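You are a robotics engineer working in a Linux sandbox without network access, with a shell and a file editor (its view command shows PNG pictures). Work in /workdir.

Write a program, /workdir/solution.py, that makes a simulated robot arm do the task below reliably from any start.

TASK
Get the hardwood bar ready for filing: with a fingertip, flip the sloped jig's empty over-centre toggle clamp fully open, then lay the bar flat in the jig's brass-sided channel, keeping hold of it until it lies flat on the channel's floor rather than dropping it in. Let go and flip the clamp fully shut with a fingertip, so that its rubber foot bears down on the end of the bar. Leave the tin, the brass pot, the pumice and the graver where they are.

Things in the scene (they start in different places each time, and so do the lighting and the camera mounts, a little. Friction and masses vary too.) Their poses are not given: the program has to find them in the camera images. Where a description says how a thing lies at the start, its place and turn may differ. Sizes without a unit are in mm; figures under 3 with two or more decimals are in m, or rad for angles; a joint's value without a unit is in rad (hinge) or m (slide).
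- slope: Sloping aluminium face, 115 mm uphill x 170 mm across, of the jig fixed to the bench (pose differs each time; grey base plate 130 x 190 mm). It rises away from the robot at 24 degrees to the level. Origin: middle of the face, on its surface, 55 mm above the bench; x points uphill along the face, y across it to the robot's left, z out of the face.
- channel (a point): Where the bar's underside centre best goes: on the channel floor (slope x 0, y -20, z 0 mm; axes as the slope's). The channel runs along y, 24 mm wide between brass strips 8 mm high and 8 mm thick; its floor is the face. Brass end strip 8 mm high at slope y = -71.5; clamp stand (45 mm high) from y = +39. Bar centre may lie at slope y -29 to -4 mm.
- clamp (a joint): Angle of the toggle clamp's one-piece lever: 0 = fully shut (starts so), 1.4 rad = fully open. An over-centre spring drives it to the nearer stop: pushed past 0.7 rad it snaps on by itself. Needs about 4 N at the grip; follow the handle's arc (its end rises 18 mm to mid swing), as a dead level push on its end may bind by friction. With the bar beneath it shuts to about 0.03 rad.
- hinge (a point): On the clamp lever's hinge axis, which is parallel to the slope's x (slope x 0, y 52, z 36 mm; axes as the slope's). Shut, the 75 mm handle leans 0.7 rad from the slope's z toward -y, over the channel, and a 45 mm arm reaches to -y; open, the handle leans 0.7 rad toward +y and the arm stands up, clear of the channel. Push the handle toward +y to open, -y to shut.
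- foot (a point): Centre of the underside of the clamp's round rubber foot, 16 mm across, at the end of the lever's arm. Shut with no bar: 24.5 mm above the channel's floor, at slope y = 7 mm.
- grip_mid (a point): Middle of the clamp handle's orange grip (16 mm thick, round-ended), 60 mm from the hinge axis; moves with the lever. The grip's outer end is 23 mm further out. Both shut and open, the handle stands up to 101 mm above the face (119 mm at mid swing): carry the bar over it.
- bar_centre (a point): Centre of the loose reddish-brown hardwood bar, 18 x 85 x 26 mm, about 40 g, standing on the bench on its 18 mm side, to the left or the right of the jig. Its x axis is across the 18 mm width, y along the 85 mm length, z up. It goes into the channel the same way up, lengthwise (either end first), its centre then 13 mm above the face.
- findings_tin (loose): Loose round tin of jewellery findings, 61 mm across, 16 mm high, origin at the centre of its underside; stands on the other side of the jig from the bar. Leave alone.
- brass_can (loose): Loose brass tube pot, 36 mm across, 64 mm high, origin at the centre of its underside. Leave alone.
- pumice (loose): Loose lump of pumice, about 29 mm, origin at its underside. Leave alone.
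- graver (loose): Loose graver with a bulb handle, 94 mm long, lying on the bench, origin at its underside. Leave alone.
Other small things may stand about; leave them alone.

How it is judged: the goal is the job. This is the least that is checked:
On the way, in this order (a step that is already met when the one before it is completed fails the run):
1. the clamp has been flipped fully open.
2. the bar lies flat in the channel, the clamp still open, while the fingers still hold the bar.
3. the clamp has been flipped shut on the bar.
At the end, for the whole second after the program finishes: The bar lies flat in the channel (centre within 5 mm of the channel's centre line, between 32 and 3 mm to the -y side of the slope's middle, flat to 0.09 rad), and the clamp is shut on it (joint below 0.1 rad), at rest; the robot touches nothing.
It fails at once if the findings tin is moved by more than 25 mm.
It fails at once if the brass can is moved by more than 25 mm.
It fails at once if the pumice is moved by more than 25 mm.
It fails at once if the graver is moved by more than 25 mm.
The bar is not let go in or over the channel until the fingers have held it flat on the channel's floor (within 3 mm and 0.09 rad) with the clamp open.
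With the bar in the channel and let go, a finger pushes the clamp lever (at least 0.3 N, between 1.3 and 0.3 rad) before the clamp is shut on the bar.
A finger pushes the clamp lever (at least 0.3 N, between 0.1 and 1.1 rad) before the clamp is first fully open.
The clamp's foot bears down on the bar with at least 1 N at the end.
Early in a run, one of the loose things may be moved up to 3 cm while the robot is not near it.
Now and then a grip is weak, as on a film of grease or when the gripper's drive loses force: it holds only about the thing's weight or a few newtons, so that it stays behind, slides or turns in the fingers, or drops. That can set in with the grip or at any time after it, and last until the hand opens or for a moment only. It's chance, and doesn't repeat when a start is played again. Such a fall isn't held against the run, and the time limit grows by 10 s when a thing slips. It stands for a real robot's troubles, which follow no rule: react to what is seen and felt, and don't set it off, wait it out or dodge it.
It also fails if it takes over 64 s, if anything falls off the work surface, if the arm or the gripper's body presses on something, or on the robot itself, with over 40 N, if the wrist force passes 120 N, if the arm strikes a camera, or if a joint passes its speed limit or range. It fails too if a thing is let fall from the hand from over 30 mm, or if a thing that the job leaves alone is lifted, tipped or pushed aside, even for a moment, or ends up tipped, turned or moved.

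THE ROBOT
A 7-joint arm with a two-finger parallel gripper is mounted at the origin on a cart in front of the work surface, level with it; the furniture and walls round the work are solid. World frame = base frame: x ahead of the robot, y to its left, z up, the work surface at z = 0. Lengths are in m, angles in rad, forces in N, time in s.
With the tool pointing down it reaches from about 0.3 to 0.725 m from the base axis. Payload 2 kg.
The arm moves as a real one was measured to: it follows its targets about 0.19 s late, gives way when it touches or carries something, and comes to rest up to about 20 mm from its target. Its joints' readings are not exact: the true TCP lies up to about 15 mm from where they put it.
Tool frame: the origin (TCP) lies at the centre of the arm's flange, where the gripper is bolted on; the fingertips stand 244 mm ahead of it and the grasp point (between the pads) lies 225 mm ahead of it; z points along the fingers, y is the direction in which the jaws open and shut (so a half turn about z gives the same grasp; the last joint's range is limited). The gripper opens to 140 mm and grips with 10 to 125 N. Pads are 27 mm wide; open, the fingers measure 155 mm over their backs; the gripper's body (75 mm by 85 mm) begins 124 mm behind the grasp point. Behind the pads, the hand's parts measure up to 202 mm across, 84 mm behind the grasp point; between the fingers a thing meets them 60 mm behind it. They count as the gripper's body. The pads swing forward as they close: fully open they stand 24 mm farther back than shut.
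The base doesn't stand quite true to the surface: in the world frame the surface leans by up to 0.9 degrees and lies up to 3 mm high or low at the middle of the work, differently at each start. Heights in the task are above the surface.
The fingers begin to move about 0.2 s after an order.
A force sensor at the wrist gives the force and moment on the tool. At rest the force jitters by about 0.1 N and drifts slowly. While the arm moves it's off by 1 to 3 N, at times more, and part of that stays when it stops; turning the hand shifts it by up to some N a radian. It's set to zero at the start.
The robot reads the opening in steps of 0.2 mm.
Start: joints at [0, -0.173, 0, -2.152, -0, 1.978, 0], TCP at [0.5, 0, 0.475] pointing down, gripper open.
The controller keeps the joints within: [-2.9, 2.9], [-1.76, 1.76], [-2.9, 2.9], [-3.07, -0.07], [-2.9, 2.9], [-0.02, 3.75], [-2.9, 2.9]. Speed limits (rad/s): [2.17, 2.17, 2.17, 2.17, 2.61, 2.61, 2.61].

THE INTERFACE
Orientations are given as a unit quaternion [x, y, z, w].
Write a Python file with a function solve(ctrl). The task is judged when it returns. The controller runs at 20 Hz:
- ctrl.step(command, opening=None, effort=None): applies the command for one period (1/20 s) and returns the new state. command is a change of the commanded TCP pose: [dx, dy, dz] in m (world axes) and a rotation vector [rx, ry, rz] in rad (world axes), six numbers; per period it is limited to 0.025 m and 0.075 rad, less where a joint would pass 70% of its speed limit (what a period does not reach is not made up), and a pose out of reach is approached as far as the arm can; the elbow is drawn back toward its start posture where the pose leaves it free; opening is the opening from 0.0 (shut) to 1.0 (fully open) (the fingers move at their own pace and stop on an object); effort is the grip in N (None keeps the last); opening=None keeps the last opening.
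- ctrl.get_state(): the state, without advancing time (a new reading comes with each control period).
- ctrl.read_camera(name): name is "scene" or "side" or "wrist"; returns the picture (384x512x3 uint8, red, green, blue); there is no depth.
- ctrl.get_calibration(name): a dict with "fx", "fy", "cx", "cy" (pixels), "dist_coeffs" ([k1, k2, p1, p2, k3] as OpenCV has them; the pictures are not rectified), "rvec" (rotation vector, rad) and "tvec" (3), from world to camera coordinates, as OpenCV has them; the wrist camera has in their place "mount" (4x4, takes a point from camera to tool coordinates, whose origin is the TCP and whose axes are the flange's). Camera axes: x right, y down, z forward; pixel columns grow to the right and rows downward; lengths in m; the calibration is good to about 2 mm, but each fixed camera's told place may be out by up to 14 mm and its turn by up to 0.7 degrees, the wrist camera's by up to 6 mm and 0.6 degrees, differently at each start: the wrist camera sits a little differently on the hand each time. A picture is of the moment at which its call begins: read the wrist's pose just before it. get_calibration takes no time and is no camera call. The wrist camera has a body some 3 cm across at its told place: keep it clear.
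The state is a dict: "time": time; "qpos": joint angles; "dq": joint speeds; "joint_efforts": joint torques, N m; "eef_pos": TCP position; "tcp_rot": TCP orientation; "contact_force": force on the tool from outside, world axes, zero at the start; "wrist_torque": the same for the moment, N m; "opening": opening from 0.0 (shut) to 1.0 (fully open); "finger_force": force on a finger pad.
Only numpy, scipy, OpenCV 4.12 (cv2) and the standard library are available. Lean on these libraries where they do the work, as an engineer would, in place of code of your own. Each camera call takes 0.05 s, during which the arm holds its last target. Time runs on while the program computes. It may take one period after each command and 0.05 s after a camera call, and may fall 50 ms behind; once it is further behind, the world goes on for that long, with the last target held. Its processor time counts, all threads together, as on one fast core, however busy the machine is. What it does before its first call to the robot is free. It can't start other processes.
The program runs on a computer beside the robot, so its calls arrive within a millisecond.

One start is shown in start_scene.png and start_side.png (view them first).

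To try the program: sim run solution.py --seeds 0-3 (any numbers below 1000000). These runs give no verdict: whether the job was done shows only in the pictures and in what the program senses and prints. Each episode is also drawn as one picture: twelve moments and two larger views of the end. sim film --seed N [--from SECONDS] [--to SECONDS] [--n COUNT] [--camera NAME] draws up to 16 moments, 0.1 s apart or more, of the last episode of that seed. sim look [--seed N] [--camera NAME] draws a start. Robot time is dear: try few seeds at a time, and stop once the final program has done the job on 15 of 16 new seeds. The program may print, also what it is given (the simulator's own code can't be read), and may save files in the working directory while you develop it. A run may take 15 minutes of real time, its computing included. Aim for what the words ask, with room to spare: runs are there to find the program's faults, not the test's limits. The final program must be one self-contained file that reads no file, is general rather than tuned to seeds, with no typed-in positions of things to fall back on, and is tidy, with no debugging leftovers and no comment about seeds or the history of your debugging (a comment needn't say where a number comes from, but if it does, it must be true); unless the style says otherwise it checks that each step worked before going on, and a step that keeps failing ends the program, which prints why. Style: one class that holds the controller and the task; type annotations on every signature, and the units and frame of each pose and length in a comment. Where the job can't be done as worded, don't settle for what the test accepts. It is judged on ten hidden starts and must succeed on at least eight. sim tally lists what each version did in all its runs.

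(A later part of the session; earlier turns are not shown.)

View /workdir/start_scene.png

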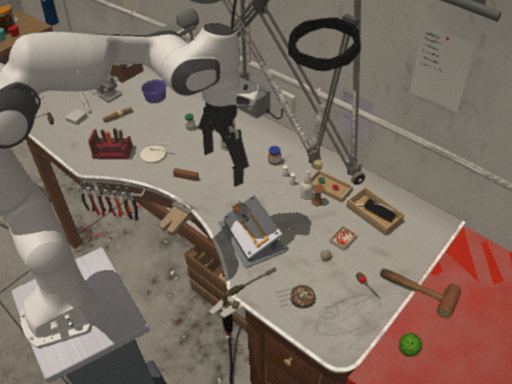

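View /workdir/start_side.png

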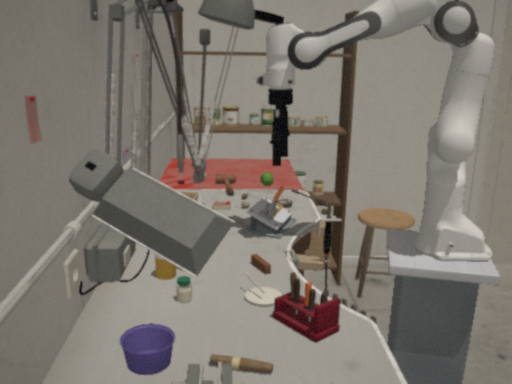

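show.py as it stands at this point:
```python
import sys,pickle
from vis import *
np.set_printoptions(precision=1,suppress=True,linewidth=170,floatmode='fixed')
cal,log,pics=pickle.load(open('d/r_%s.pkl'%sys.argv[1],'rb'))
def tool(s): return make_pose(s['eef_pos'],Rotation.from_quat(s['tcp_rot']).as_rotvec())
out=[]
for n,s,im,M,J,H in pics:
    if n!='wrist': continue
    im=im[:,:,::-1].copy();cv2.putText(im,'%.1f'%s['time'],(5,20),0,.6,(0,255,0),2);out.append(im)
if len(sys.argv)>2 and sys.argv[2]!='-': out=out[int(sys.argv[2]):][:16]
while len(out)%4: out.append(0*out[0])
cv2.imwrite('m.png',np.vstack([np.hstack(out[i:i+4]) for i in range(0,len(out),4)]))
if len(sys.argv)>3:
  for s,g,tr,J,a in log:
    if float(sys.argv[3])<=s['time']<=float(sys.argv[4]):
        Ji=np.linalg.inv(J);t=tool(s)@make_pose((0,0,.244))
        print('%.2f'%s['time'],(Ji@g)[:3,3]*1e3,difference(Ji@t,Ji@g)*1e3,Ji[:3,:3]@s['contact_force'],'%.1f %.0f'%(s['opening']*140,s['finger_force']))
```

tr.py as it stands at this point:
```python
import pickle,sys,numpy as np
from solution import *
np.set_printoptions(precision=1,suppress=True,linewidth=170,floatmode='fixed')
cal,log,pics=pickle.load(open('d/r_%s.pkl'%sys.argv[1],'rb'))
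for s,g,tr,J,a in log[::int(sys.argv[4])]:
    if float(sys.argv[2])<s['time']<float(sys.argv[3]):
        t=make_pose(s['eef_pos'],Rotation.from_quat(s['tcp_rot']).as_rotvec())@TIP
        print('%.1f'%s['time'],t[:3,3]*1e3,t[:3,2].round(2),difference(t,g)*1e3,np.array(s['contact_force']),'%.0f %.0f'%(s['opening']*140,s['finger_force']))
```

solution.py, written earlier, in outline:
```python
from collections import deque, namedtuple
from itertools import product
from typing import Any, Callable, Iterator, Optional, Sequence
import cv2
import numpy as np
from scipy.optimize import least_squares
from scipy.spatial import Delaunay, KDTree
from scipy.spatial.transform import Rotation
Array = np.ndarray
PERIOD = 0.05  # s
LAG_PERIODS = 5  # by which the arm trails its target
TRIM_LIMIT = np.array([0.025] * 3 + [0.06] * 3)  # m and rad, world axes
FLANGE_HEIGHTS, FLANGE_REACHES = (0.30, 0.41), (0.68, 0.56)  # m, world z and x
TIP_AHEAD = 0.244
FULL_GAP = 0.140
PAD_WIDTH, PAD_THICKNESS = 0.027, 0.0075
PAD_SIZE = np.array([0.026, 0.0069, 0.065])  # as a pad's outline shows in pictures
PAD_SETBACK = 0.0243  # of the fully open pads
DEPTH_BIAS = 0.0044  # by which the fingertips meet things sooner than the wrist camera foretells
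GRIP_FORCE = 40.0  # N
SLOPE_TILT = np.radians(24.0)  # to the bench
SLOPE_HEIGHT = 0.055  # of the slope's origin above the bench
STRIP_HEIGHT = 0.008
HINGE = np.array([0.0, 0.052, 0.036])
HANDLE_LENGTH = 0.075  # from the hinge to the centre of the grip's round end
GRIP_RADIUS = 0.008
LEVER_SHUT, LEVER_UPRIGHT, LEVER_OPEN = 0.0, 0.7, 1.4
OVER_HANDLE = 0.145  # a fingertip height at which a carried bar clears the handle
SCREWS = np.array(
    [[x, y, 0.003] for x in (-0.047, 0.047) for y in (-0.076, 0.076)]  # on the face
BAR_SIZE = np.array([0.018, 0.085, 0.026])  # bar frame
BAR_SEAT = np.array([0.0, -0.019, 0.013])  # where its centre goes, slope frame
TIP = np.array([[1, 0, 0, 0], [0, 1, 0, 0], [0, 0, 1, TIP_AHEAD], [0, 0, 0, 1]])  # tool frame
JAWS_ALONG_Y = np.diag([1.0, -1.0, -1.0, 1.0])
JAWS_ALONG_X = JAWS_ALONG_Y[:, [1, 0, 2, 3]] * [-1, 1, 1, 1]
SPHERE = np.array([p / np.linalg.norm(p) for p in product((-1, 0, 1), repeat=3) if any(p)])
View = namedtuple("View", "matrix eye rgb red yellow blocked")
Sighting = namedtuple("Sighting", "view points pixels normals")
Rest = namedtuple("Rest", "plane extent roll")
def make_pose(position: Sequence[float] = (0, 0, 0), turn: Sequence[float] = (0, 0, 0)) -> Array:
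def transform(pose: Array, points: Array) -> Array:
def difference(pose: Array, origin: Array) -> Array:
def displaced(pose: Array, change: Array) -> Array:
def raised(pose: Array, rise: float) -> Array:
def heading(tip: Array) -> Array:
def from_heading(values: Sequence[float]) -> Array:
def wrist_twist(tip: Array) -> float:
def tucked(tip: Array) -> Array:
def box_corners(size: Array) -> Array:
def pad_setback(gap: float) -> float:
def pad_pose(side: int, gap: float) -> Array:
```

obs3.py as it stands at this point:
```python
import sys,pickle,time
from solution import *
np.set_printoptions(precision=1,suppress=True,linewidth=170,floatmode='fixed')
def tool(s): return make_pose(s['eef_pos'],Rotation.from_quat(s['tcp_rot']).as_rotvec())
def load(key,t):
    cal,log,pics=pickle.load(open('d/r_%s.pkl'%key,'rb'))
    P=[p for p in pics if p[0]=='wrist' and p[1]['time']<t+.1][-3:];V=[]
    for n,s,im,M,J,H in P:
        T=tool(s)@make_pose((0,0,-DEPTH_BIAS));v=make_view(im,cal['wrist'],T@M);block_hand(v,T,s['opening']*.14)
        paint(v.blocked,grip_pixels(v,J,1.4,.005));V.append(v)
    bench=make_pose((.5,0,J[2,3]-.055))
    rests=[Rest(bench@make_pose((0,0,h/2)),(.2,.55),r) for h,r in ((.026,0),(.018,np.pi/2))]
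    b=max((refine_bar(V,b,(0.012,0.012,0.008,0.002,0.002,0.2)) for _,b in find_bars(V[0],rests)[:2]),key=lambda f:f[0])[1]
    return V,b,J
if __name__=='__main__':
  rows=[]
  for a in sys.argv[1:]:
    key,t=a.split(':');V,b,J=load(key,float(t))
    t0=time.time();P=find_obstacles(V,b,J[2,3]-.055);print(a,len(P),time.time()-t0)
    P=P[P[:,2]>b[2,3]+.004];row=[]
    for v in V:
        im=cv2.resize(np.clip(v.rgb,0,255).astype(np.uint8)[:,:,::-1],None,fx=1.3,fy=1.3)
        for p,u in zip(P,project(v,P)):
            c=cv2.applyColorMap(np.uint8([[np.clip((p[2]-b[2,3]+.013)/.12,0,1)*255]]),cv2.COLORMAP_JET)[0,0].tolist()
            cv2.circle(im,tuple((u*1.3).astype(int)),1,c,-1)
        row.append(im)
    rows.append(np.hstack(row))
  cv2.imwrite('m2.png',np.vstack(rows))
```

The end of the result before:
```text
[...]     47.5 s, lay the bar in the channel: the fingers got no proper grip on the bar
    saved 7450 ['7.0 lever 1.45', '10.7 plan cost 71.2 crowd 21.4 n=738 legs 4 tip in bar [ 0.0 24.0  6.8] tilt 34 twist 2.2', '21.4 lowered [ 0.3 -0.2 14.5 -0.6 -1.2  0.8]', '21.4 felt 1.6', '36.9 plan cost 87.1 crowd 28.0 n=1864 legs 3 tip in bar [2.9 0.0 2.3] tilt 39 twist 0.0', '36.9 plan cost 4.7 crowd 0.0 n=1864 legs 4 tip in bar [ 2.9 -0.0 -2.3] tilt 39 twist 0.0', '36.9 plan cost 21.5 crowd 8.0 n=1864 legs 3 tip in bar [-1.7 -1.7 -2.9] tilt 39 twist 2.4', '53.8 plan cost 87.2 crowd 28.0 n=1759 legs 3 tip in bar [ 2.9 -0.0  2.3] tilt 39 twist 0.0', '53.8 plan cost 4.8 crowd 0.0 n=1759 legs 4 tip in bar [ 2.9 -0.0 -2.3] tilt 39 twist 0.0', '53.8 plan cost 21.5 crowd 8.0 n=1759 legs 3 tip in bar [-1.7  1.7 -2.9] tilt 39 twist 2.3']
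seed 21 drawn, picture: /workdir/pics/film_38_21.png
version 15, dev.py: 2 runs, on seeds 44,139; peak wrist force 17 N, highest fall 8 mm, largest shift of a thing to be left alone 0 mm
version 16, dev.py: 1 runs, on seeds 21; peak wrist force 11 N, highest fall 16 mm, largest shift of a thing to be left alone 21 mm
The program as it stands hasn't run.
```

```bash
cd /workdir && sed -i 's/find_bars(V\[0\],rests)\[:2\]/find_bars(V[0],rests,15)[:2]/' obs3.py && python3 obs3.py 2443:10.7 9950:10.6 7450:10.7; grep -v plan d/l_7450.txt | sed -n 5,70p
```

View /workdir/m2.png

```text
2443:10.7 3313 0.9277193546295166
9950:10.6 3991 0.30263781547546387
7450:10.7 2335 0.7775368690490723
7.0 > find_bar
10.7 bar 0.92 [614.3 299.2  20.1] [-0.9 -1.5 -4.7  0.0  0.4 58.3]
10.7 > pick_up
19.0 bar 0.95 [608.1 297.6  18.1] [ 5.7  2.8 -2.0  0.1 -0.3 19.4]
20.1 > lower
21.4 lowered [ 0.3 -0.2 14.5 -0.6 -1.2  0.8]
21.4 felt 1.6
23.1 > close_on
23.5 gap 15.3 42
23.5 bar 0.96 [607.2 297.2  19.6] [-0.4  0.6 -0.1  0.2 -0.5 -2.2]
25.5 bar 0.96 [573.0 279.7 173.2] [-0.0  0.0  0.3 18.6 -1.3 -0.3]
27.5 jig 0.003 [-5.6 -5.5 -2.7  0.9  2.2  9.8]
27.5 bar 0.95 [543.1 -69.2 192.4] [ 0.0 -1.0 -0.8 39.2 -0.6 -1.8]
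29.2 INJECT [ 566.1 -104.5  106.1]
29.8 > find_bar
36.9 bar 0.95 [489.2 -67.0  18.7] [-2.7 -0.1 -0.1  1.2  0.2 -0.0]
36.9 bar 0.77 [489.0 -66.9  14.8] [-0.1 -0.8 -5.2 -0.2  0.0 -0.1]
36.9 bar 0.96 [489.2 -67.0  19.1] [-0.3  0.0 -0.0 -0.3 39.8 -0.5]
36.9 bar 0.94 [489.2 -67.1  18.4] [  -0.3    0.1    3.6  -21.6 -322.3    6.4]
36.9 > stand_up
43.7 bar 0.97 [489.3 -56.0  21.3] [ -2.5 -10.9   1.3  -3.3  -0.2   0.0]
46.1 > close_on
47.5 > find_bar
53.8 bar 0.96 [489.4 -79.1  19.5] [-3.4 -0.2  0.2 50.1  0.2  0.1]
53.8 bar 0.77 [489.2 -79.1  16.0] [  0.2  -0.7  -4.1   0.0  -0.0 -45.5]
53.8 bar 0.97 [489.4 -79.1  20.5] [-1.0  0.0  0.0  4.4 43.9 54.3]
53.8 bar 0.96 [489.4 -79.3  19.3] [  -0.2    0.1    3.4   30.9 -320.5  -10.9]
53.8 > stand_up
61.5 bar 0.95 [489.8 -68.4  21.6] [ -2.1 -10.7   1.5  -1.1  -0.2   0.1]
63.9 > close_on
```

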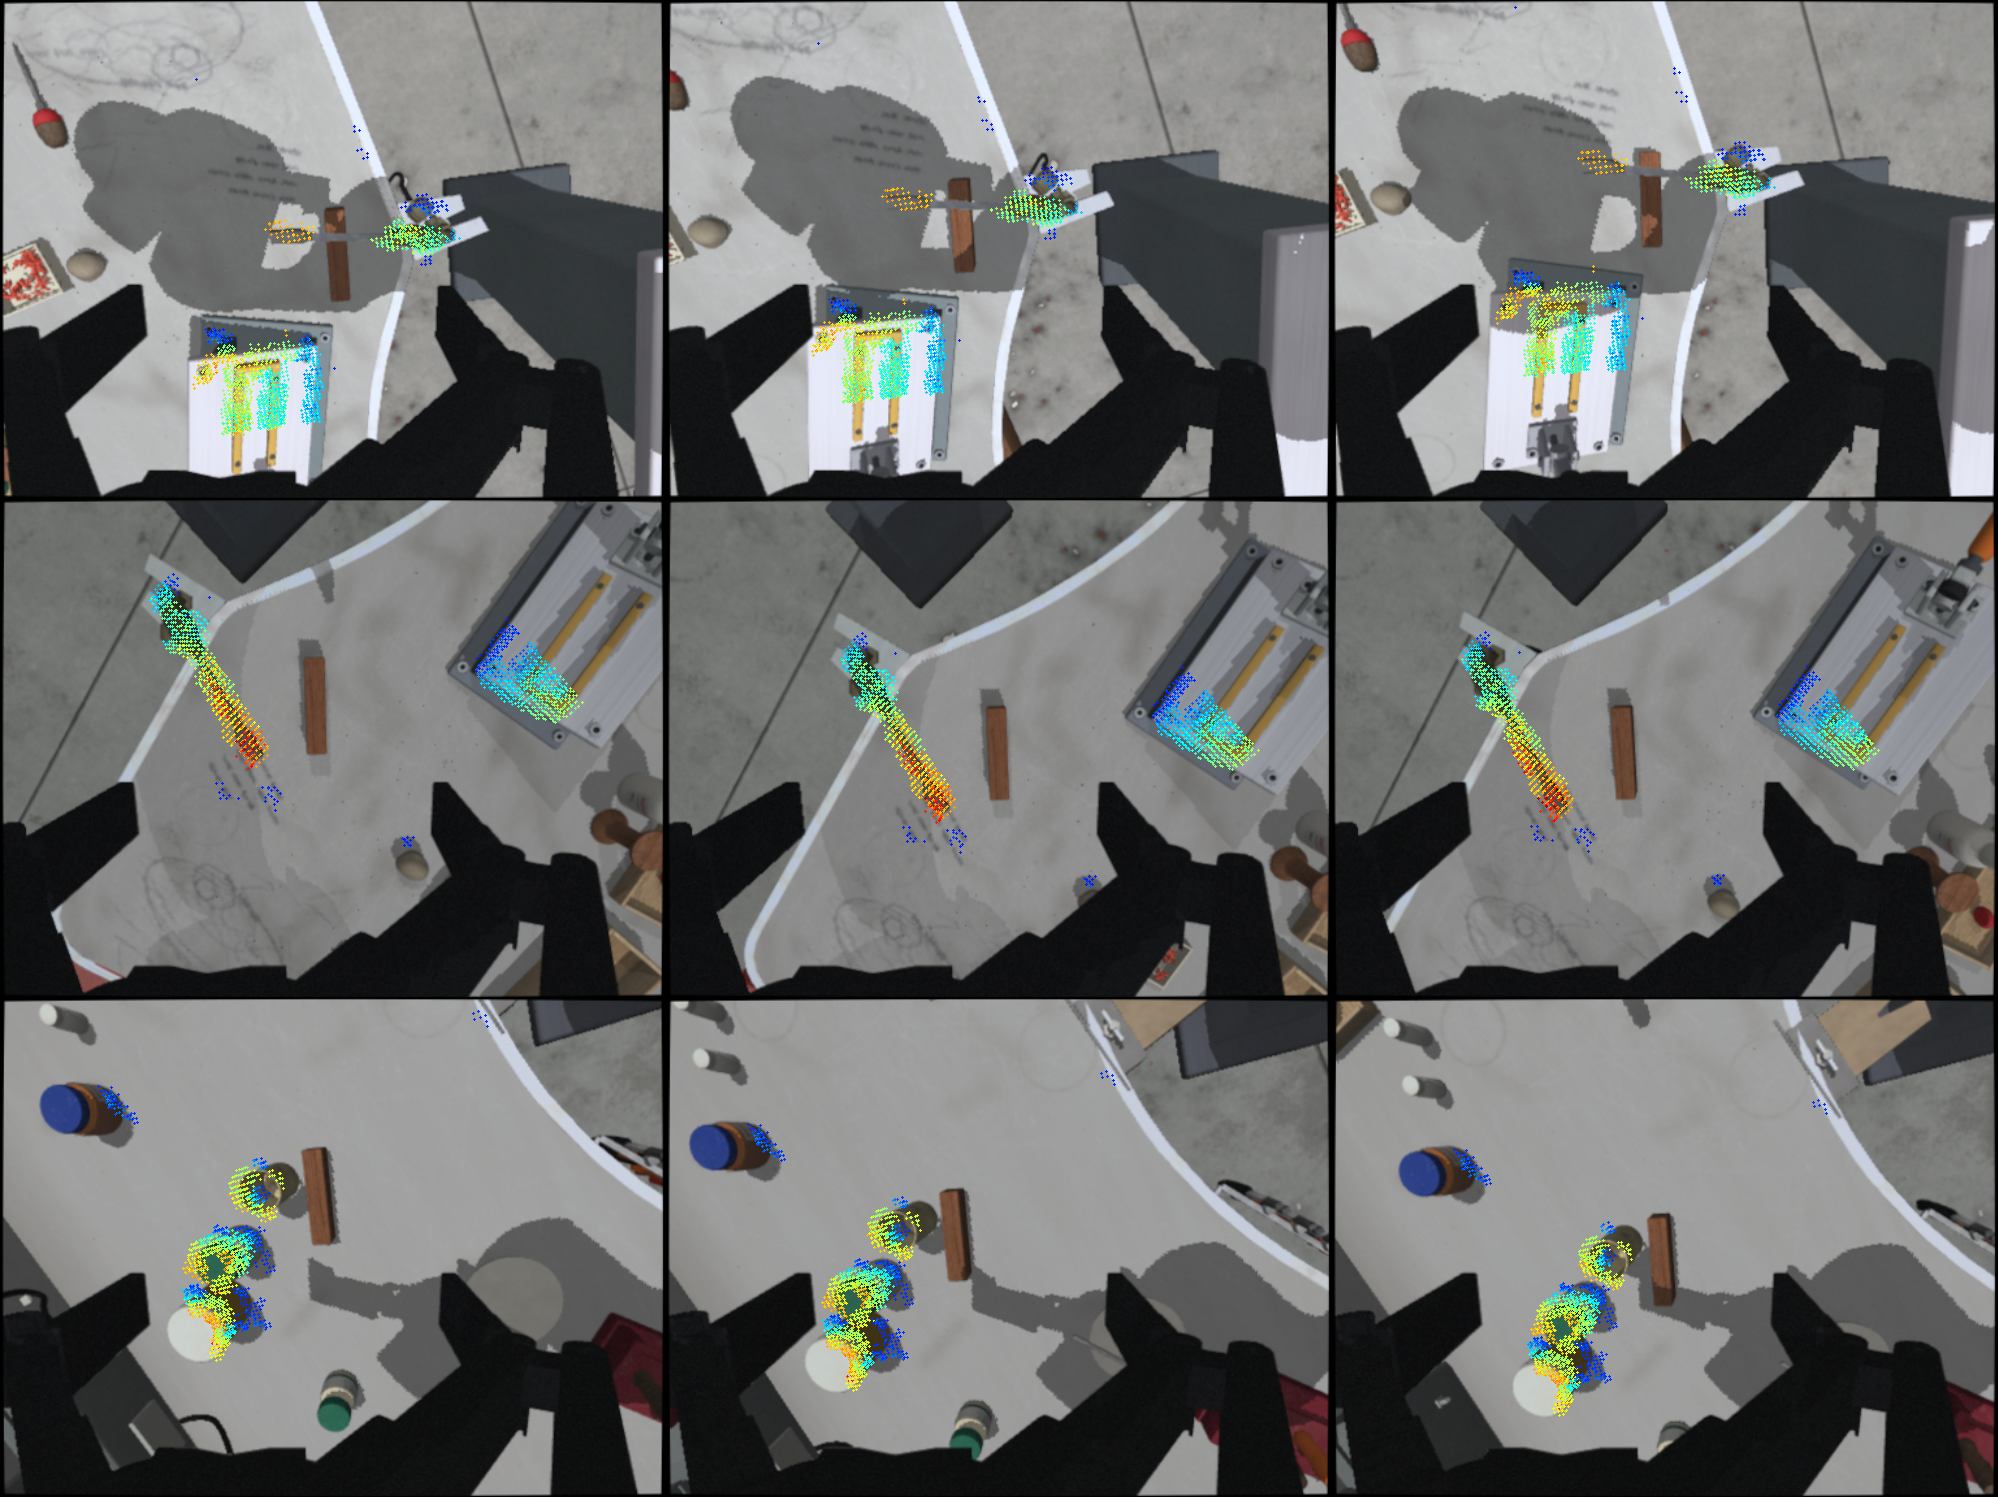

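```bash
cd /workdir && python3 show.py 7450 3; python3 tr.py 7450 13 26 4; python3 tr.py 7450 41 48 4
```

View /workdir/m.png

```text
13.1 [595.4 267.8 199.4] [ 0.1  0.0 -1.0] [ -0.8  -2.3   0.2 -50.6   2.5 154.6] [-0.2  0.5  0.5] 46 0
13.3 [597.2 269.1 198.3] [ 0.1  0.1 -1.0] [  3.0  -0.2  -0.9 -63.2  -4.0 190.8] [-0.1  0.3  0.0] 46 0
13.5 [598.4 269.7 194.6] [ 0.1  0.1 -1.0] [  6.4   1.4  -4.6 -73.9 -12.1 220.1] [ 0.0  0.5 -0.2] 46 0
13.7 [597.4 269.4 193.1] [ 0.1  0.1 -1.0] [  8.0   2.2  -6.1 -82.3 -24.1 242.7] [ 0.1 -0.2  0.2] 46 0
13.9 [594.7 268.9 193.7] [ 0.1  0.2 -1.0] [  8.0   2.8  -5.5 -88.0 -39.2 258.6] [0.7 0.6 0.2] 46 0
14.1 [591.3 268.4 193.9] [ 0.1  0.2 -1.0] [  7.4   3.6  -5.3 -91.3 -54.6 267.7] [0.7 0.4 0.6] 46 0
14.3 [587.9 267.5 193.5] [ 0.1  0.3 -1.0] [  7.0   3.8  -5.7 -92.3 -68.8 269.5] [-0.2  0.2  0.6] 46 0
14.5 [584.8 265.5 193.1] [ 0.1  0.3 -0.9] [  6.7   3.1  -6.1 -91.1 -80.6 264.1] [1.1 1.0 0.6] 46 0
14.7 [581.6 263.8 192.7] [ 0.1  0.3 -0.9] [  6.2   2.5  -6.5 -87.8 -89.0 252.3] [ 0.3 -0.1  0.1] 46 0
14.9 [578.5 262.2 192.4] [ 0.1  0.4 -0.9] [  5.7   2.1  -6.9 -82.7 -93.3 234.4] [-0.0  0.1  0.5] 46 0
15.1 [576.5 260.7 191.8] [ 0.1  0.4 -0.9] [  5.9   1.5  -7.4 -76.6 -94.6 209.6] [0.7 0.6 0.4] 46 0
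15.3 [575.3 259.3 191.1] [ 0.1  0.5 -0.9] [  6.6   0.9  -8.1 -69.7 -91.3 178.7] [ 0.6  0.5 -0.0] 46 0
15.5 [574.6 257.9 190.3] [ 0.1  0.5 -0.9] [  7.5   0.2  -8.9 -61.7 -82.0 142.7] [0.2 0.2 0.3] 46 0
15.7 [574.4 256.6 189.5] [ 0.1  0.5 -0.8] [  8.3  -0.7  -9.7 -52.1 -66.2 102.4] [ 1.1 -0.2  0.5] 46 0
15.9 [574.3 255.5 188.9] [ 0.1  0.5 -0.8] [  8.7  -1.6 -10.3 -40.1 -43.4  58.4] [0.3 0.1 0.1] 46 0
16.1 [574.0 254.7 188.7] [ 0.1  0.5 -0.8] [  8.4  -2.4 -10.5 -29.4 -22.2  24.7] [ 0.7 -0.1  0.0] 46 0
16.3 [573.1 254.7 189.9] [ 0.1  0.5 -0.8] [  7.6  -2.3  -9.3 -23.7 -14.9  14.9] [ 0.6  0.1 -0.5] 46 0
16.5 [570.8 255.5 193.2] [ 0.1  0.5 -0.8] [  5.2  -1.6  -6.0 -14.1  -7.9   7.7] [-0.1 -0.3 -0.3] 46 0
16.7 [568.0 255.8 197.2] [ 0.1  0.5 -0.8] [ 2.4 -1.3  1.4 -5.8 -3.6  2.7] [-0.0 -0.3  0.3] 46 0
16.9 [565.1 255.4 194.9] [ 0.1  0.5 -0.8] [-0.4 -1.7 12.3 -5.2  2.0  1.5] [ 0.3 -0.2  0.3] 46 0
17.1 [558.4 256.2 185.1] [ 0.1  0.6 -0.8] [-7.2 -0.9 23.2 -2.1 20.7 -4.0] [ 0.0 -0.2  1.0] 46 0
17.3 [557.3 256.6 164.7] [ 0.1  0.5 -0.8] [-8.3 -0.5 27.8 -2.7 24.8 -7.3] [0.5 0.0 0.2] 46 0
17.5 [557.7 256.5 137.2] [ 0.1  0.5 -0.8] [-7.9 -0.6 26.4 -5.1 25.2 -6.4] [ 0.5 -0.0  0.9] 46 0
17.7 [558.2 256.2 109.8] [ 0.1  0.5 -0.8] [-7.4 -0.9 23.0 -7.1 24.9 -5.1] [ 0.2 -0.5 -0.0] 46 0
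17.9 [558.5 256.0  85.2] [ 0.1  0.5 -0.8] [-7.0 -1.1 17.5 -8.8 24.4 -3.9] [-0.1 -0.5 -0.5] 46 0
18.1 [558.0 255.4  65.4] [ 0.1  0.5 -0.8] [ -7.6  -1.7   8.8 -11.3  24.9  -2.7] [ 0.1 -0.4 -0.1] 46 0
18.3 [557.0 254.6  53.7] [ 0.1  0.5 -0.8] [-13.6  -2.4  -1.4 -14.0  26.2  -1.4] [-0.2 -0.2 -0.6] 46 0
18.5 [561.9 254.1  53.0] [ 0.1  0.5 -0.8] [-33.3  -2.9  -2.1 -13.3  21.3  -3.4] [-1.2 -0.2  0.1] 46 0
18.7 [587.4 254.7  58.0] [ 0.1  0.5 -0.8] [-18.1  -2.4   2.9  -6.3  -2.2 -12.2] [ 0.4 -0.1  0.6] 46 0
18.9 [603.4 254.8  55.3] [ 0.1  0.5 -0.8] [ -2.1  -2.2   0.2  -4.2 -11.0 -14.2] [ 0.4 -0.4 -0.2] 46 0
19.2 [606.4 255.9  52.2] [ 0.1  0.5 -0.8] [  0.9  -1.6  -2.0  -4.5 -10.7  -8.8] [ 0.1  0.1 -0.3] 46 0
19.4 [607.1 257.0  52.2] [ 0.1  0.5 -0.8] [  1.9  -3.7   3.7  -3.9 -11.8  -8.2] [ 0.1 -0.4  0.6] 46 0
19.6 [605.4 260.4  48.7] [ 0.1  0.6 -0.8] [ 0.8 -5.2  8.7 -0.8 -6.1 -9.2] [ 0.4 -0.8  0.5] 46 0
19.8 [602.0 266.2  41.0] [ 0.1  0.6 -0.8] [-2.1 -4.2  9.5  3.1  6.0 -7.7] [ 0.6 -0.8  0.2] 46 0
20.0 [599.2 272.1  32.5] [ 0.1  0.6 -0.8] [-4.5 -1.5  6.8  6.8 17.7 -5.0] [ 0.3 -0.4  0.0] 46 0
20.2 [599.6 275.1  26.6] [ 0.1  0.6 -0.8] [-4.4  0.1  3.2  6.4 18.6 -2.1] [-0.1 -0.6  0.3] 46 0
20.4 [601.6 276.1  23.9] [ 0.1  0.6 -0.8] [-2.7 -0.9  3.5  4.5 12.6 -0.9] [-0.1 -0.6  0.2] 46 0
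20.6 [603.3 277.3  21.2] [ 0.1  0.6 -0.8] [-1.4 -1.7  3.8  1.8  6.2  0.1] [ 0.1 -0.6  0.1] 46 0
20.8 [604.2 278.8  17.9] [ 0.1  0.6 -0.8] [-0.9 -2.2  3.4 -0.5  2.5  0.8] [-0.1 -0.4  0.1] 46 0
21.0 [604.7 280.6  14.4] [ 0.1  0.6 -0.8] [-0.7 -2.3  3.0 -1.5  0.9  1.1] [ 0.1 -0.2  0.3] 46 0
21.2 [605.3 281.6  12.7] [ 0.1  0.6 -0.8] [-0.2 -1.5  1.5 -0.7  0.4  0.4] [-2.5 -2.2  3.3] 46 2
21.4 [605.4 281.7  12.7] [ 0.1  0.6 -0.8] [-0.1 -1.4  1.6  1.3  0.7 -0.3] [-1.2 -1.5  1.9] 46 1
21.6 [605.4 281.6  12.9] [ 0.1  0.6 -0.8] [ 1.2  5.1 -9.6  1.6  0.2  1.3] [-0.6 -0.0  0.3] 46 0
21.8 [609.0 277.8  14.7] [ 0.1  0.6 -0.8] [  5.3   3.8 -11.8  -1.8  -6.2   2.5] [0.0 0.4 0.2] 46 0
22.0 [612.1 274.4  17.4] [ 0.1  0.6 -0.8] [  8.3   0.4  -9.1  -2.5 -11.6   0.0] [ 0.2 -0.4 -0.2] 46 0
22.2 [612.8 274.9  19.6] [ 0.1  0.6 -0.8] [  9.0   0.8  -6.9  -2.1 -15.1   2.3] [-0.0 -0.7 -0.3] 46 0
22.4 [614.1 275.5  23.1] [ 0.1  0.6 -0.8] [ 10.4   1.4  -3.5  -1.6 -20.6   4.6] [ 0.2 -0.0 -0.7] 46 0
22.6 [613.2 275.3  25.9] [ 0.1  0.6 -0.8] [  9.4   1.2  -0.6  -1.1 -22.5   6.1] [ 0.4 -0.1  0.2] 46 0
22.8 [608.8 274.7  27.2] [ 0.1  0.6 -0.8] [  5.0   0.6   0.7   0.1 -16.4   7.9] [-0.1  0.1  0.2] 46 0
23.0 [604.8 273.9  27.2] [ 0.1  0.6 -0.8] [ 1.1 -0.1  0.7  0.2 -7.5  5.5] [-0.0 -0.5 -0.1] 46 0
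23.2 [602.9 273.8  26.9] [ 0.1  0.6 -0.8] [-0.8 -0.3  0.4 -0.1 -1.6  2.4] [ 0.5 -0.0  0.1] 46 0
23.4 [602.4 273.9  26.7] [ 0.1  0.6 -0.8] [-1.3 -0.2  0.2 -0.1  0.2  1.3] [ 0.3 -0.1 -0.1] 24 0
23.6 [601.9 273.5  27.2] [ 0.1  0.6 -0.8] [-1.9 -0.0 -0.3 -0.2  0.9  2.1] [ 0.2 -0.1 -0.3] 15 42
23.8 [602.0 272.4  28.0] [ 0.1  0.6 -0.8] [ -2.8   8.3 -15.1  -0.8   2.3  11.2] [ 0.4  0.5 -1.3] 15 42
24.0 [605.2 266.2  40.8] [ 0.1  0.6 -0.8] [ -0.3   9.1 -14.3   2.1   2.1  10.6] [ 0.1  0.0 -0.5] 15 42
24.2 [606.5 259.4  56.3] [ 0.1  0.6 -0.8] [17.7  2.3  1.2  6.3 -3.3  2.3] [ 0.8 -0.3  0.5] 15 42
24.4 [588.3 255.5  55.1] [ 0.1  0.6 -0.8] [21.4 -1.6  0.0 -2.4 10.9  5.4] [ 0.9 -0.6 -1.0] 15 42
24.6 [564.4 254.9  53.7] [ 0.1  0.5 -0.8] [ -1.2  -2.2 -10.1  -4.3  32.2   3.6] [-0.8 -0.2 -0.6] 15 42
24.8 [562.7 254.0  62.6] [ 0.1  0.5 -0.8] [ -2.9  -3.1 -33.1  -6.6  20.2   4.7] [-0.0 -0.4 -1.8] 15 42
25.0 [567.2 256.6  89.8] [ 0.1  0.6 -0.8] [  1.6  -0.4 -48.2  -2.2   1.1   5.6] [ 0.4 -0.2 -1.4] 15 42
25.2 [567.3 257.1 132.0] [ 0.1  0.6 -0.8] [  1.8   0.1 -44.7  -1.6  -5.4   7.0] [ 1.1 -0.4 -1.2] 15 42
25.4 [567.7 256.4 173.1] [ 0.1  0.6 -0.8] [  2.2  -0.6 -25.1   0.2 -12.5   5.7] [ 0.4 -0.7 -0.1] 15 42
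25.7 [567.3 255.7 195.3] [ 0.1  0.6 -0.8] [ 2.8 10.6 -4.2  3.7 -4.3  4.3] [-0.1  0.1  0.1] 15 42
25.9 [570.4 243.8 194.4] [ 0.1  0.5 -0.8] [10.2 44.9 -6.1 11.7 47.9 -8.5] [ 0.0  1.6 -0.3] 15 42
41.1 [505.8 -65.8 116.1] [ 0.6 -0.1 -0.8] [-4.4 -1.3 29.7 -2.7  5.3  8.0] [0.5 0.1 0.8] 111 0
41.3 [505.4 -66.1  90.1] [ 0.6 -0.1 -0.8] [-4.8 -1.7 26.1 -5.7  7.4  8.8] [ 1.0 -0.1  0.9] 111 0
41.5 [501.7 -65.9  66.3] [ 0.6 -0.1 -0.8] [-8.6 -1.4 18.1 -7.5 11.1  7.2] [ 0.9 -0.7 -0.1] 111 0
41.7 [500.0 -65.2  49.3] [ 0.6 -0.1 -0.8] [-10.2  -0.8   7.1  -9.1  15.2   6.1] [0.1 0.4 0.1] 111 0
41.9 [500.9 -66.2  41.7] [ 0.6 -0.1 -0.8] [  7.3  -1.8  -0.6 -12.3  19.5   4.8] [ 1.4 -0.1  0.4] 111 0
42.1 [496.8 -66.5  40.5] [ 0.6 -0.1 -0.8] [ 25.1  -2.1  -1.8 -11.6  21.0   3.0] [ 1.3 -0.1  0.1] 111 0
42.3 [481.9 -66.1  40.4] [ 0.6 -0.1 -0.8] [11.7 -1.6 -1.8 -3.2 25.2 -4.5] [ 0.5 -0.2 -0.1] 111 0
42.5 [477.7 -64.8  44.5] [ 0.6 -0.1 -0.8] [ 7.4 -0.4  2.2  2.7 19.7 -6.9] [ 0.6 -0.1  0.6] 111 0
42.7 [478.5 -64.7  46.8] [ 0.6 -0.1 -0.8] [ 8.2 -0.3  4.5  3.5 15.1 -5.8] [ 0.8 -0.4  0.4] 111 0
42.9 [478.9 -64.8  47.4] [ 0.6 -0.1 -0.8] [ 8.6 -0.3  5.1  3.1 13.8 -2.4] [0.5 0.0 0.4] 111 0
43.1 [478.9 -65.0  47.6] [ 0.6 -0.1 -0.8] [ 8.6 -0.5  5.3  2.8 13.5 -0.1] [ 0.6 -0.2  0.1] 111 0
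43.3 [478.9 -65.1  47.6] [ 0.6 -0.1 -0.8] [ 8.6 -0.7  5.3  2.6 13.5  0.8] [ 0.3 -0.2  0.4] 111 0
43.5 [478.9 -65.3  47.6] [ 0.6 -0.1 -0.8] [ 8.6 -0.9  5.3  2.6 13.5  0.9] [ 0.6 -0.1  0.3] 111 0
43.8 [478.9 -65.5  47.6] [ 0.6 -0.1 -0.8] [ 8.4 -1.1  5.6  2.6 13.5  0.6] [ 0.5 -0.3  0.1] 111 0
44.0 [478.9 -65.5  47.6] [ 0.6 -0.1 -0.8] [ 4.1 -2.8 10.3  2.6 13.5  0.5] [ 0.4 -0.0  0.3] 111 0
44.2 [478.9 -65.5  47.6] [ 0.6 -0.1 -0.8] [-3.0 -5.5 18.4  2.6 13.5  0.6] [ 0.5 -0.1 -0.0] 111 0
44.4 [482.6 -62.0  49.0] [ 0.6 -0.1 -0.8] [-6.0 -4.6 27.3  1.5  9.5  9.2] [ 0.3 -0.3  0.6] 111 0
44.6 [490.2 -56.3  47.0] [ 0.6 -0.1 -0.8] [-1.4 -0.0 28.6 -1.1  9.8 22.3] [ 0.4 -0.1  0.8] 111 0
44.8 [494.9 -55.1  41.7] [ 0.6 -0.1 -0.8] [ 3.3  1.1 23.3 -2.2 16.4 21.4] [ 0.6 -0.1  0.6] 111 0
45.0 [496.3 -55.8  38.5] [ 0.6 -0.1 -0.8] [ 4.7  0.5 20.1 -2.2 20.9 17.1] [ 0.8 -0.0  0.6] 111 0
45.2 [497.8 -57.5  37.0] [ 0.6 -0.1 -0.8] [ 6.2 -1.2 18.6 -0.4 22.0  8.2] [ 0.8 -0.7  0.5] 111 0
45.4 [499.6 -58.6  35.6] [ 0.6 -0.1 -0.8] [ 8.0 -2.3 17.2  2.2 22.7  0.9] [ 0.4 -0.5  0.3] 111 0
45.6 [501.0 -56.7  34.5] [ 0.6 -0.1 -0.8] [ 9.4 -0.5 16.1  4.6 23.4 -1.0] [ 0.4 -0.0  0.1] 111 0
45.8 [501.5 -55.5  34.1] [ 0.6 -0.1 -0.8] [ 9.9  0.7 15.7  4.7 23.7 -1.3] [ 1.1 -0.1  0.2] 111 0
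46.0 [501.7 -55.8  34.4] [ 0.6 -0.1 -0.8] [10.1  0.5 16.0  3.3 23.2 -2.1] [0.7 0.2 0.4] 111 0
46.2 [501.9 -56.5  34.7] [ 0.6 -0.1 -0.8] [10.3 -0.2 16.4  1.8 22.6 -3.2] [ 0.7 -0.1  0.6] 111 0
46.4 [501.9 -56.6  34.9] [ 0.6 -0.1 -0.8] [10.3 -0.3 16.5  1.3 22.4 -3.3] [0.8 0.1 0.2] 89 0
46.6 [502.5 -56.3  35.4] [ 0.6 -0.1 -0.8] [10.9 -0.0 17.0  1.6 20.9 -3.2] [0.8 0.6 3.3] 39 1
46.8 [504.3 -55.4  36.4] [ 0.6 -0.1 -0.8] [12.7  0.8 18.1  2.0 18.0 -2.2] [ 0.5 -0.1  0.8] 0 0
47.0 [504.3 -55.7  36.4] [ 0.6 -0.1 -0.8] [12.7  0.6 18.1  2.0 18.0 -2.6] [ 0.5 -0.1  0.7] 0 0
47.2 [504.1 -56.5  36.2] [ 0.6 -0.1 -0.8] [12.5 -0.3 17.8  1.7 18.4 -4.1] [0.6 0.0 0.7] 47 0
47.4 [503.7 -56.6  35.6] [ 0.6 -0.1 -0.8] [12.1 -0.3 17.2  1.4 19.7 -4.1] [ 0.3 -0.1  0.4] 97 0
47.6 [503.6 -56.6  35.5] [ 0.6 -0.1 -0.8] [14.7  0.7 14.1  1.4 19.9 -4.1] [0.6 0.0 0.5] 111 0
47.8 [502.6 -59.0  35.2] [ 0.6 -0.1 -0.8] [26.8  3.3 -0.9  1.1 21.0 -8.7] [ 0.9 -0.1  0.4] 111 0
48.0 [493.5 -63.9  38.1] [ 0.6 -0.1 -0.8] [ 21.8   0.6  -4.1   8.0  20.5 -23.9] [ 0.9 -0.4  0.2] 111 0
```

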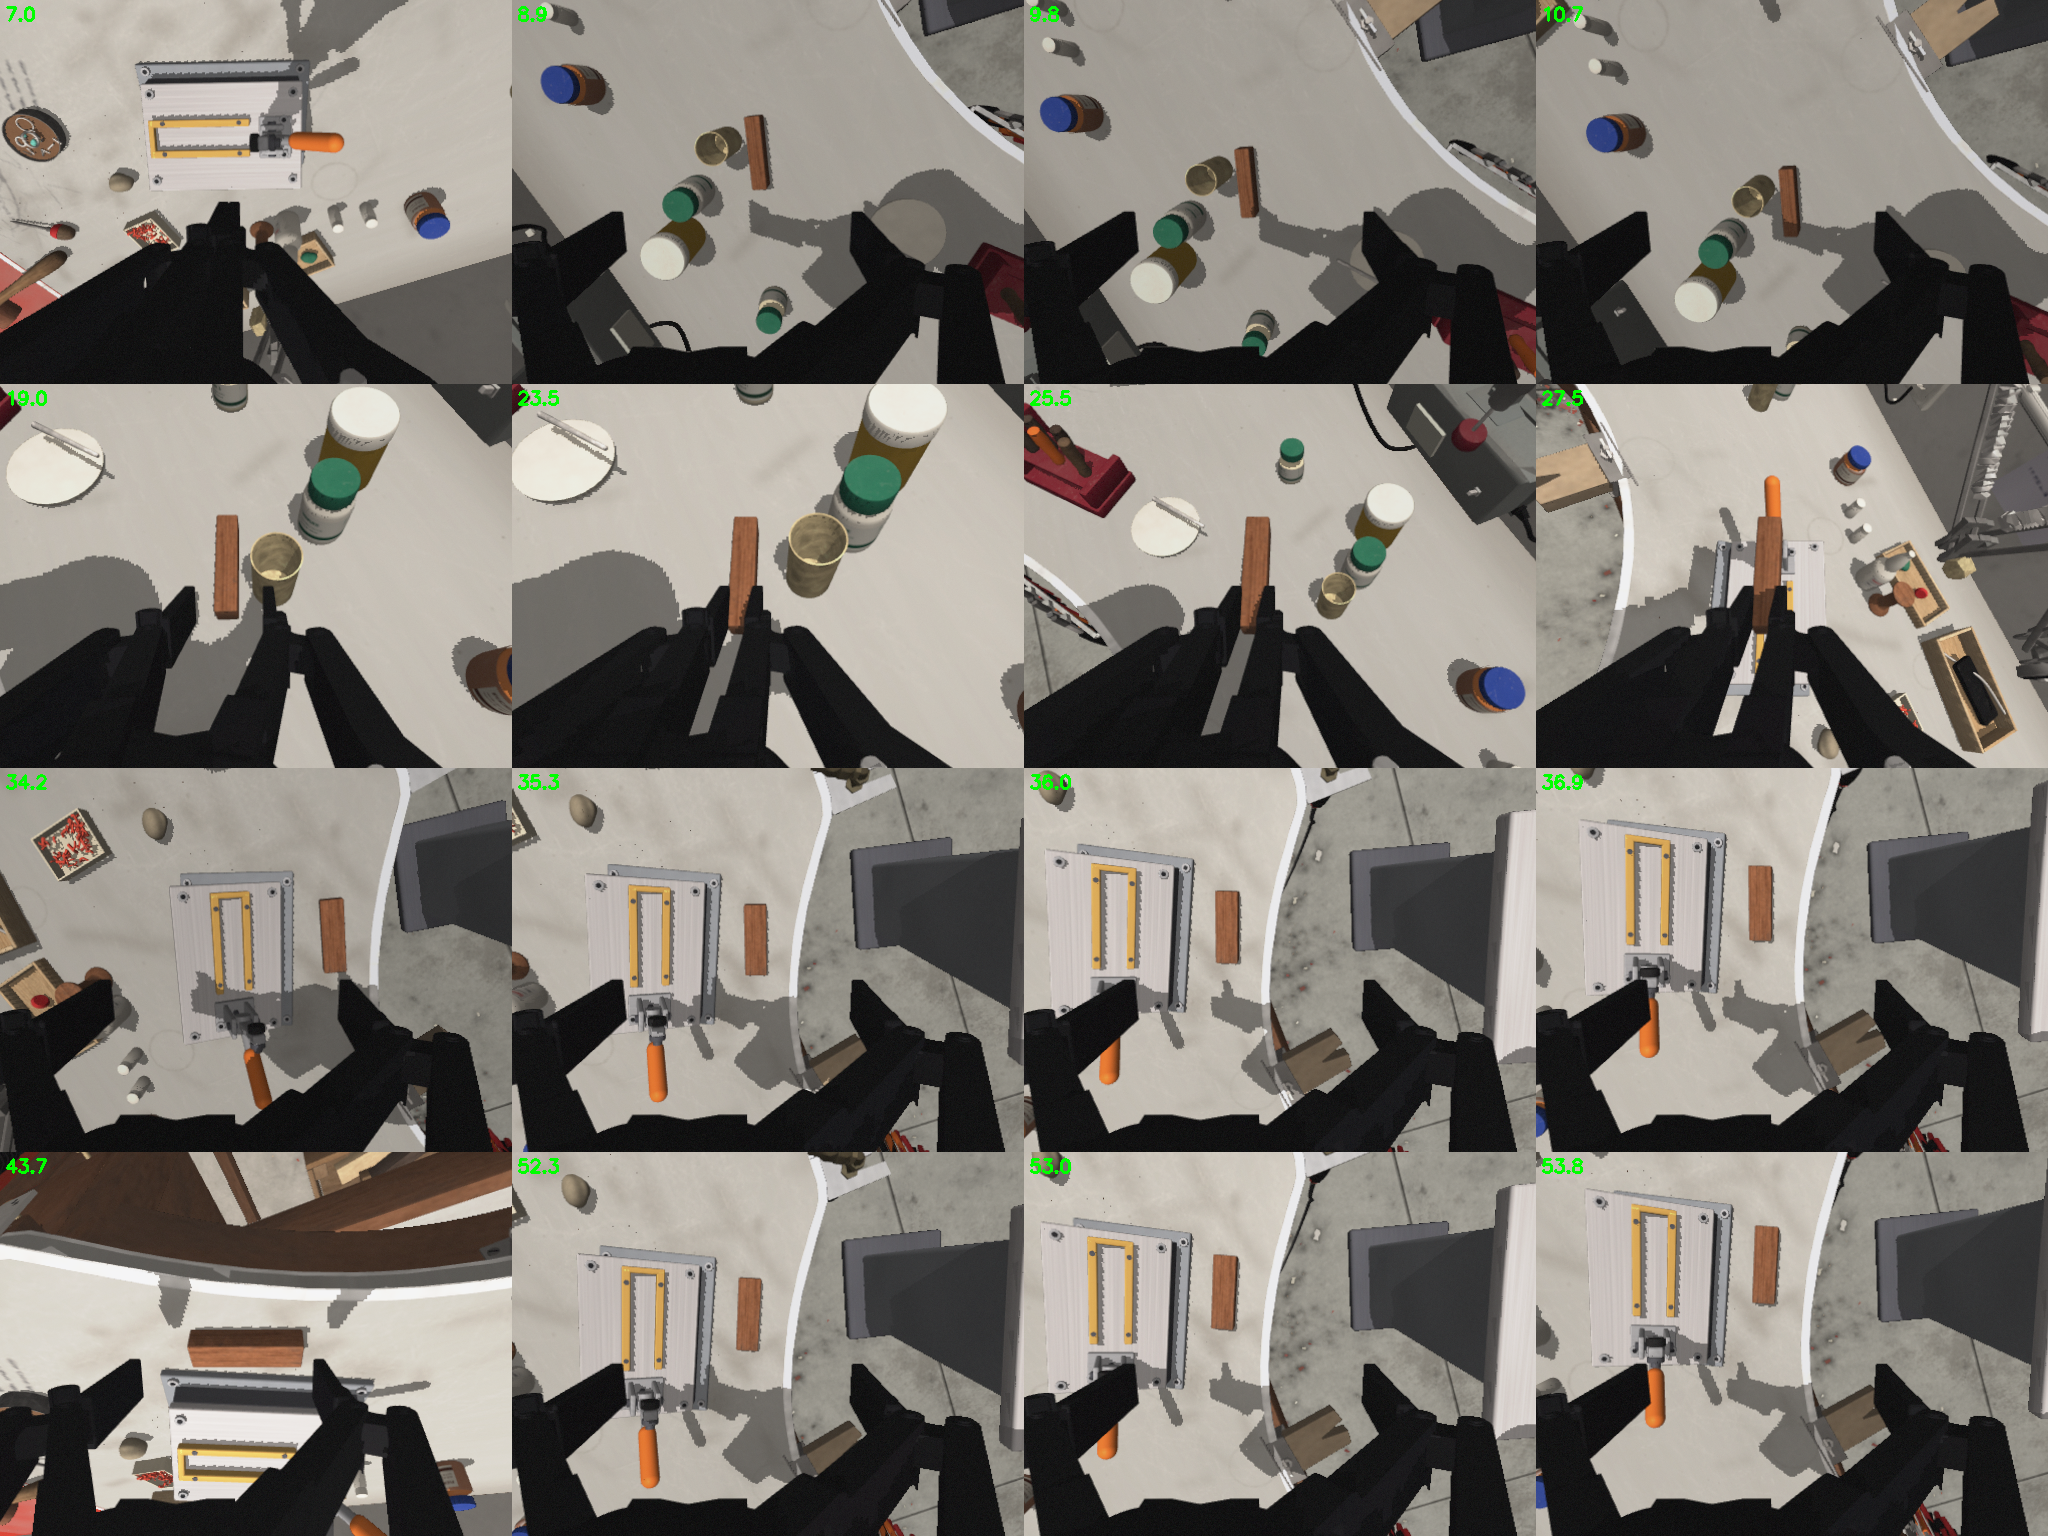

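```bash
cd /workdir && python3 - <<'EOF'
import cv2,numpy as np,pickle
im=[cv2.imread(f'looks/wrist_{i}.png') for i in (21,6,35,20,7,5)]
cv2.imwrite('m.png',np.vstack([np.hstack(im[:3]),np.hstack(im[3:])]))
cal,log,pics=pickle.load(open('d/r_7450.pkl','rb'))
for s,g,tr,J,a in log:
    if 45.9<s['time']<46: print(np.round(s['qpos'],2),np.round(s['eef_pos'],3))
EOF
time sim look --seed 21 --camera scene; sim look --seed 21 --camera side
```

View /workdir/m.png

```text
[ 0.19  0.12 -0.28 -2.97 -0.    3.75  0.05] [ 0.354 -0.036  0.227]
[ 0.19  0.12 -0.28 -2.97 -0.    3.75  0.06] [ 0.354 -0.036  0.228]
picture: /workdir/pics/look_257.png
picture: /workdir/pics/look_258.png

real	0m12.054s
user	0m0.049s
sys	0m0.008s
```

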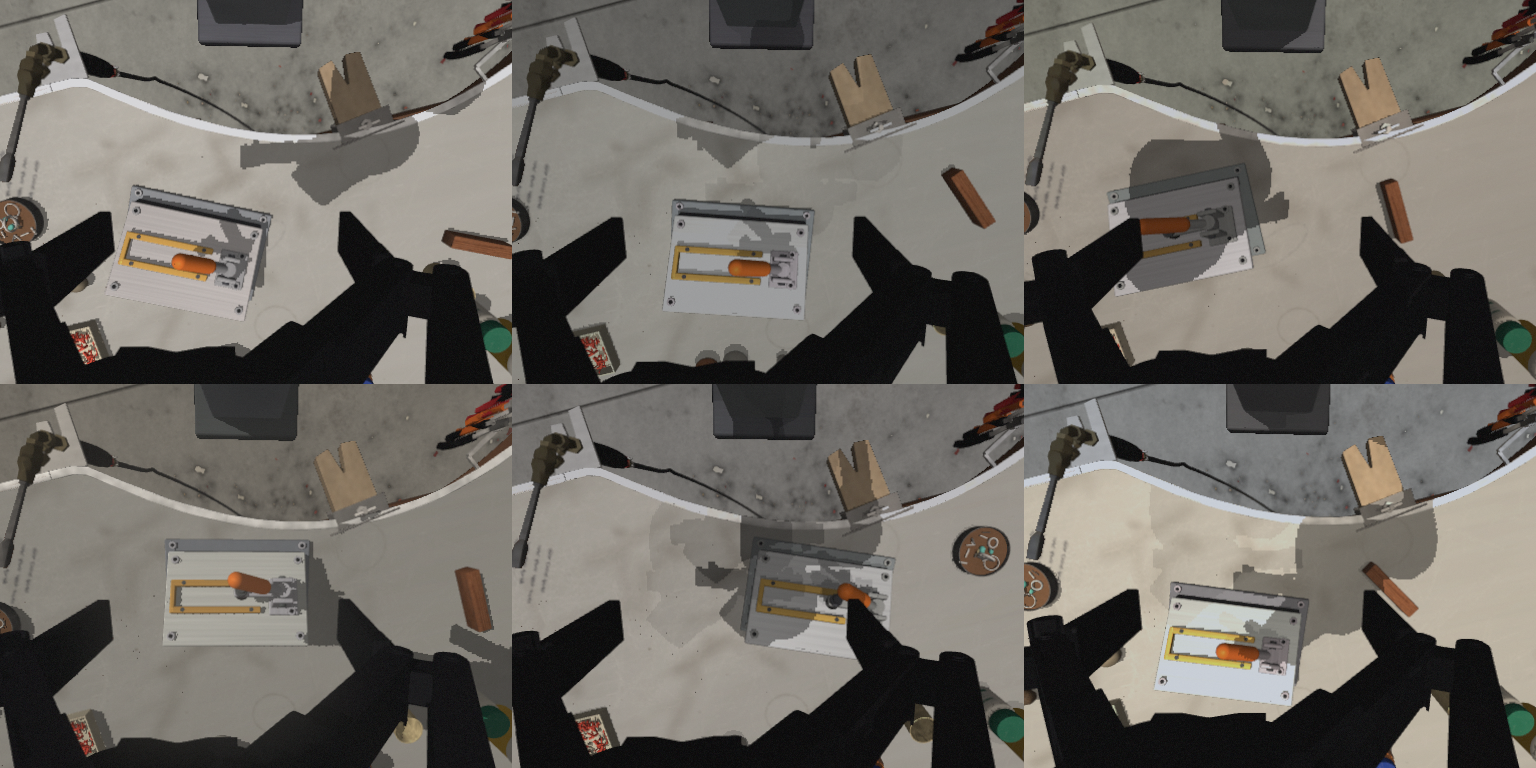

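```bash
cd /workdir && cat > scan5.py <<'EOF'
from solution import *
import pickle,os
np.set_printoptions(precision=0,suppress=True)
cal,log,pics=pickle.load(open('d/probe.pkl','rb'));c=cal['wrist'];s=pics[0][1]
T=make_pose(s['eef_pos'],Rotation.from_quat(s['tcp_rot']).as_rotvec())
R=[Rest(make_pose((.5,0,.02)),(.2,.55),0)];A=[]
for i in range(220):
    im=cv2.imread(f'looks/wrist_{i}.png')[:,:,::-1].copy()
    v=make_view(im,c,T@np.array(c['mount']));block_hand(v,T,.14)
    f=[e for e in find_bars(v,R) if e[0]>.6 and abs(e[1][1,3])>.12]
    if f:
        b=f[0][1];d=box_distance(transform(np.linalg.inv(b),np.array([.665,.245,.02])),BAR_SIZE/2)-.018
        A.append((round(d*1e3),i,b[:2,3]*1e3,round(np.degrees(np.arctan2(b[1,1],b[0,1]))%180)))
A.sort(key=lambda a:a[0]);print(len(A),sum(a[2][1]>0 for a in A))
for a in A[:30]: print(*a)
EOF
python3 scan5.py
```

```text
110 79
46 87 [572. 294.] 0
48 65 [565. 281.] 8
49 18 [578. 257.] 52
51 112 [562. 238.] 142
52 162 [566. 253.] 45
52 198 [632. 338.] 60
54 76 [619. 350.] 120
54 93 [590. 333.] 120
55 40 [551. 260.] 15
56 64 [578. 253.] 67
57 181 [571. 221.] 135
57 188 [549. 222.] 0
58 21 [600. 324.] 75
59 126 [570. 237.] 120
63 61 [548. 242.] 142
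63 140 [551. 194.] 30
63 205 [604. 353.] 135
67 51 [565. 230.] 120
68 131 [545. 201.] 45
69 95 [536. 229.] 30
70 196 [563. 323.] 112
73 94 [620. 341.] 45
75 35 [549. 174.] 15
75 213 [555. 326.] 158
76 122 [529. 261.] 0
76 201 [560. 182.] 158
78 132 [550. 277.] 105
79 20 [558. 310.] 22
80 34 [562. 301.] 38
81 191 [547. 201.] 75
```

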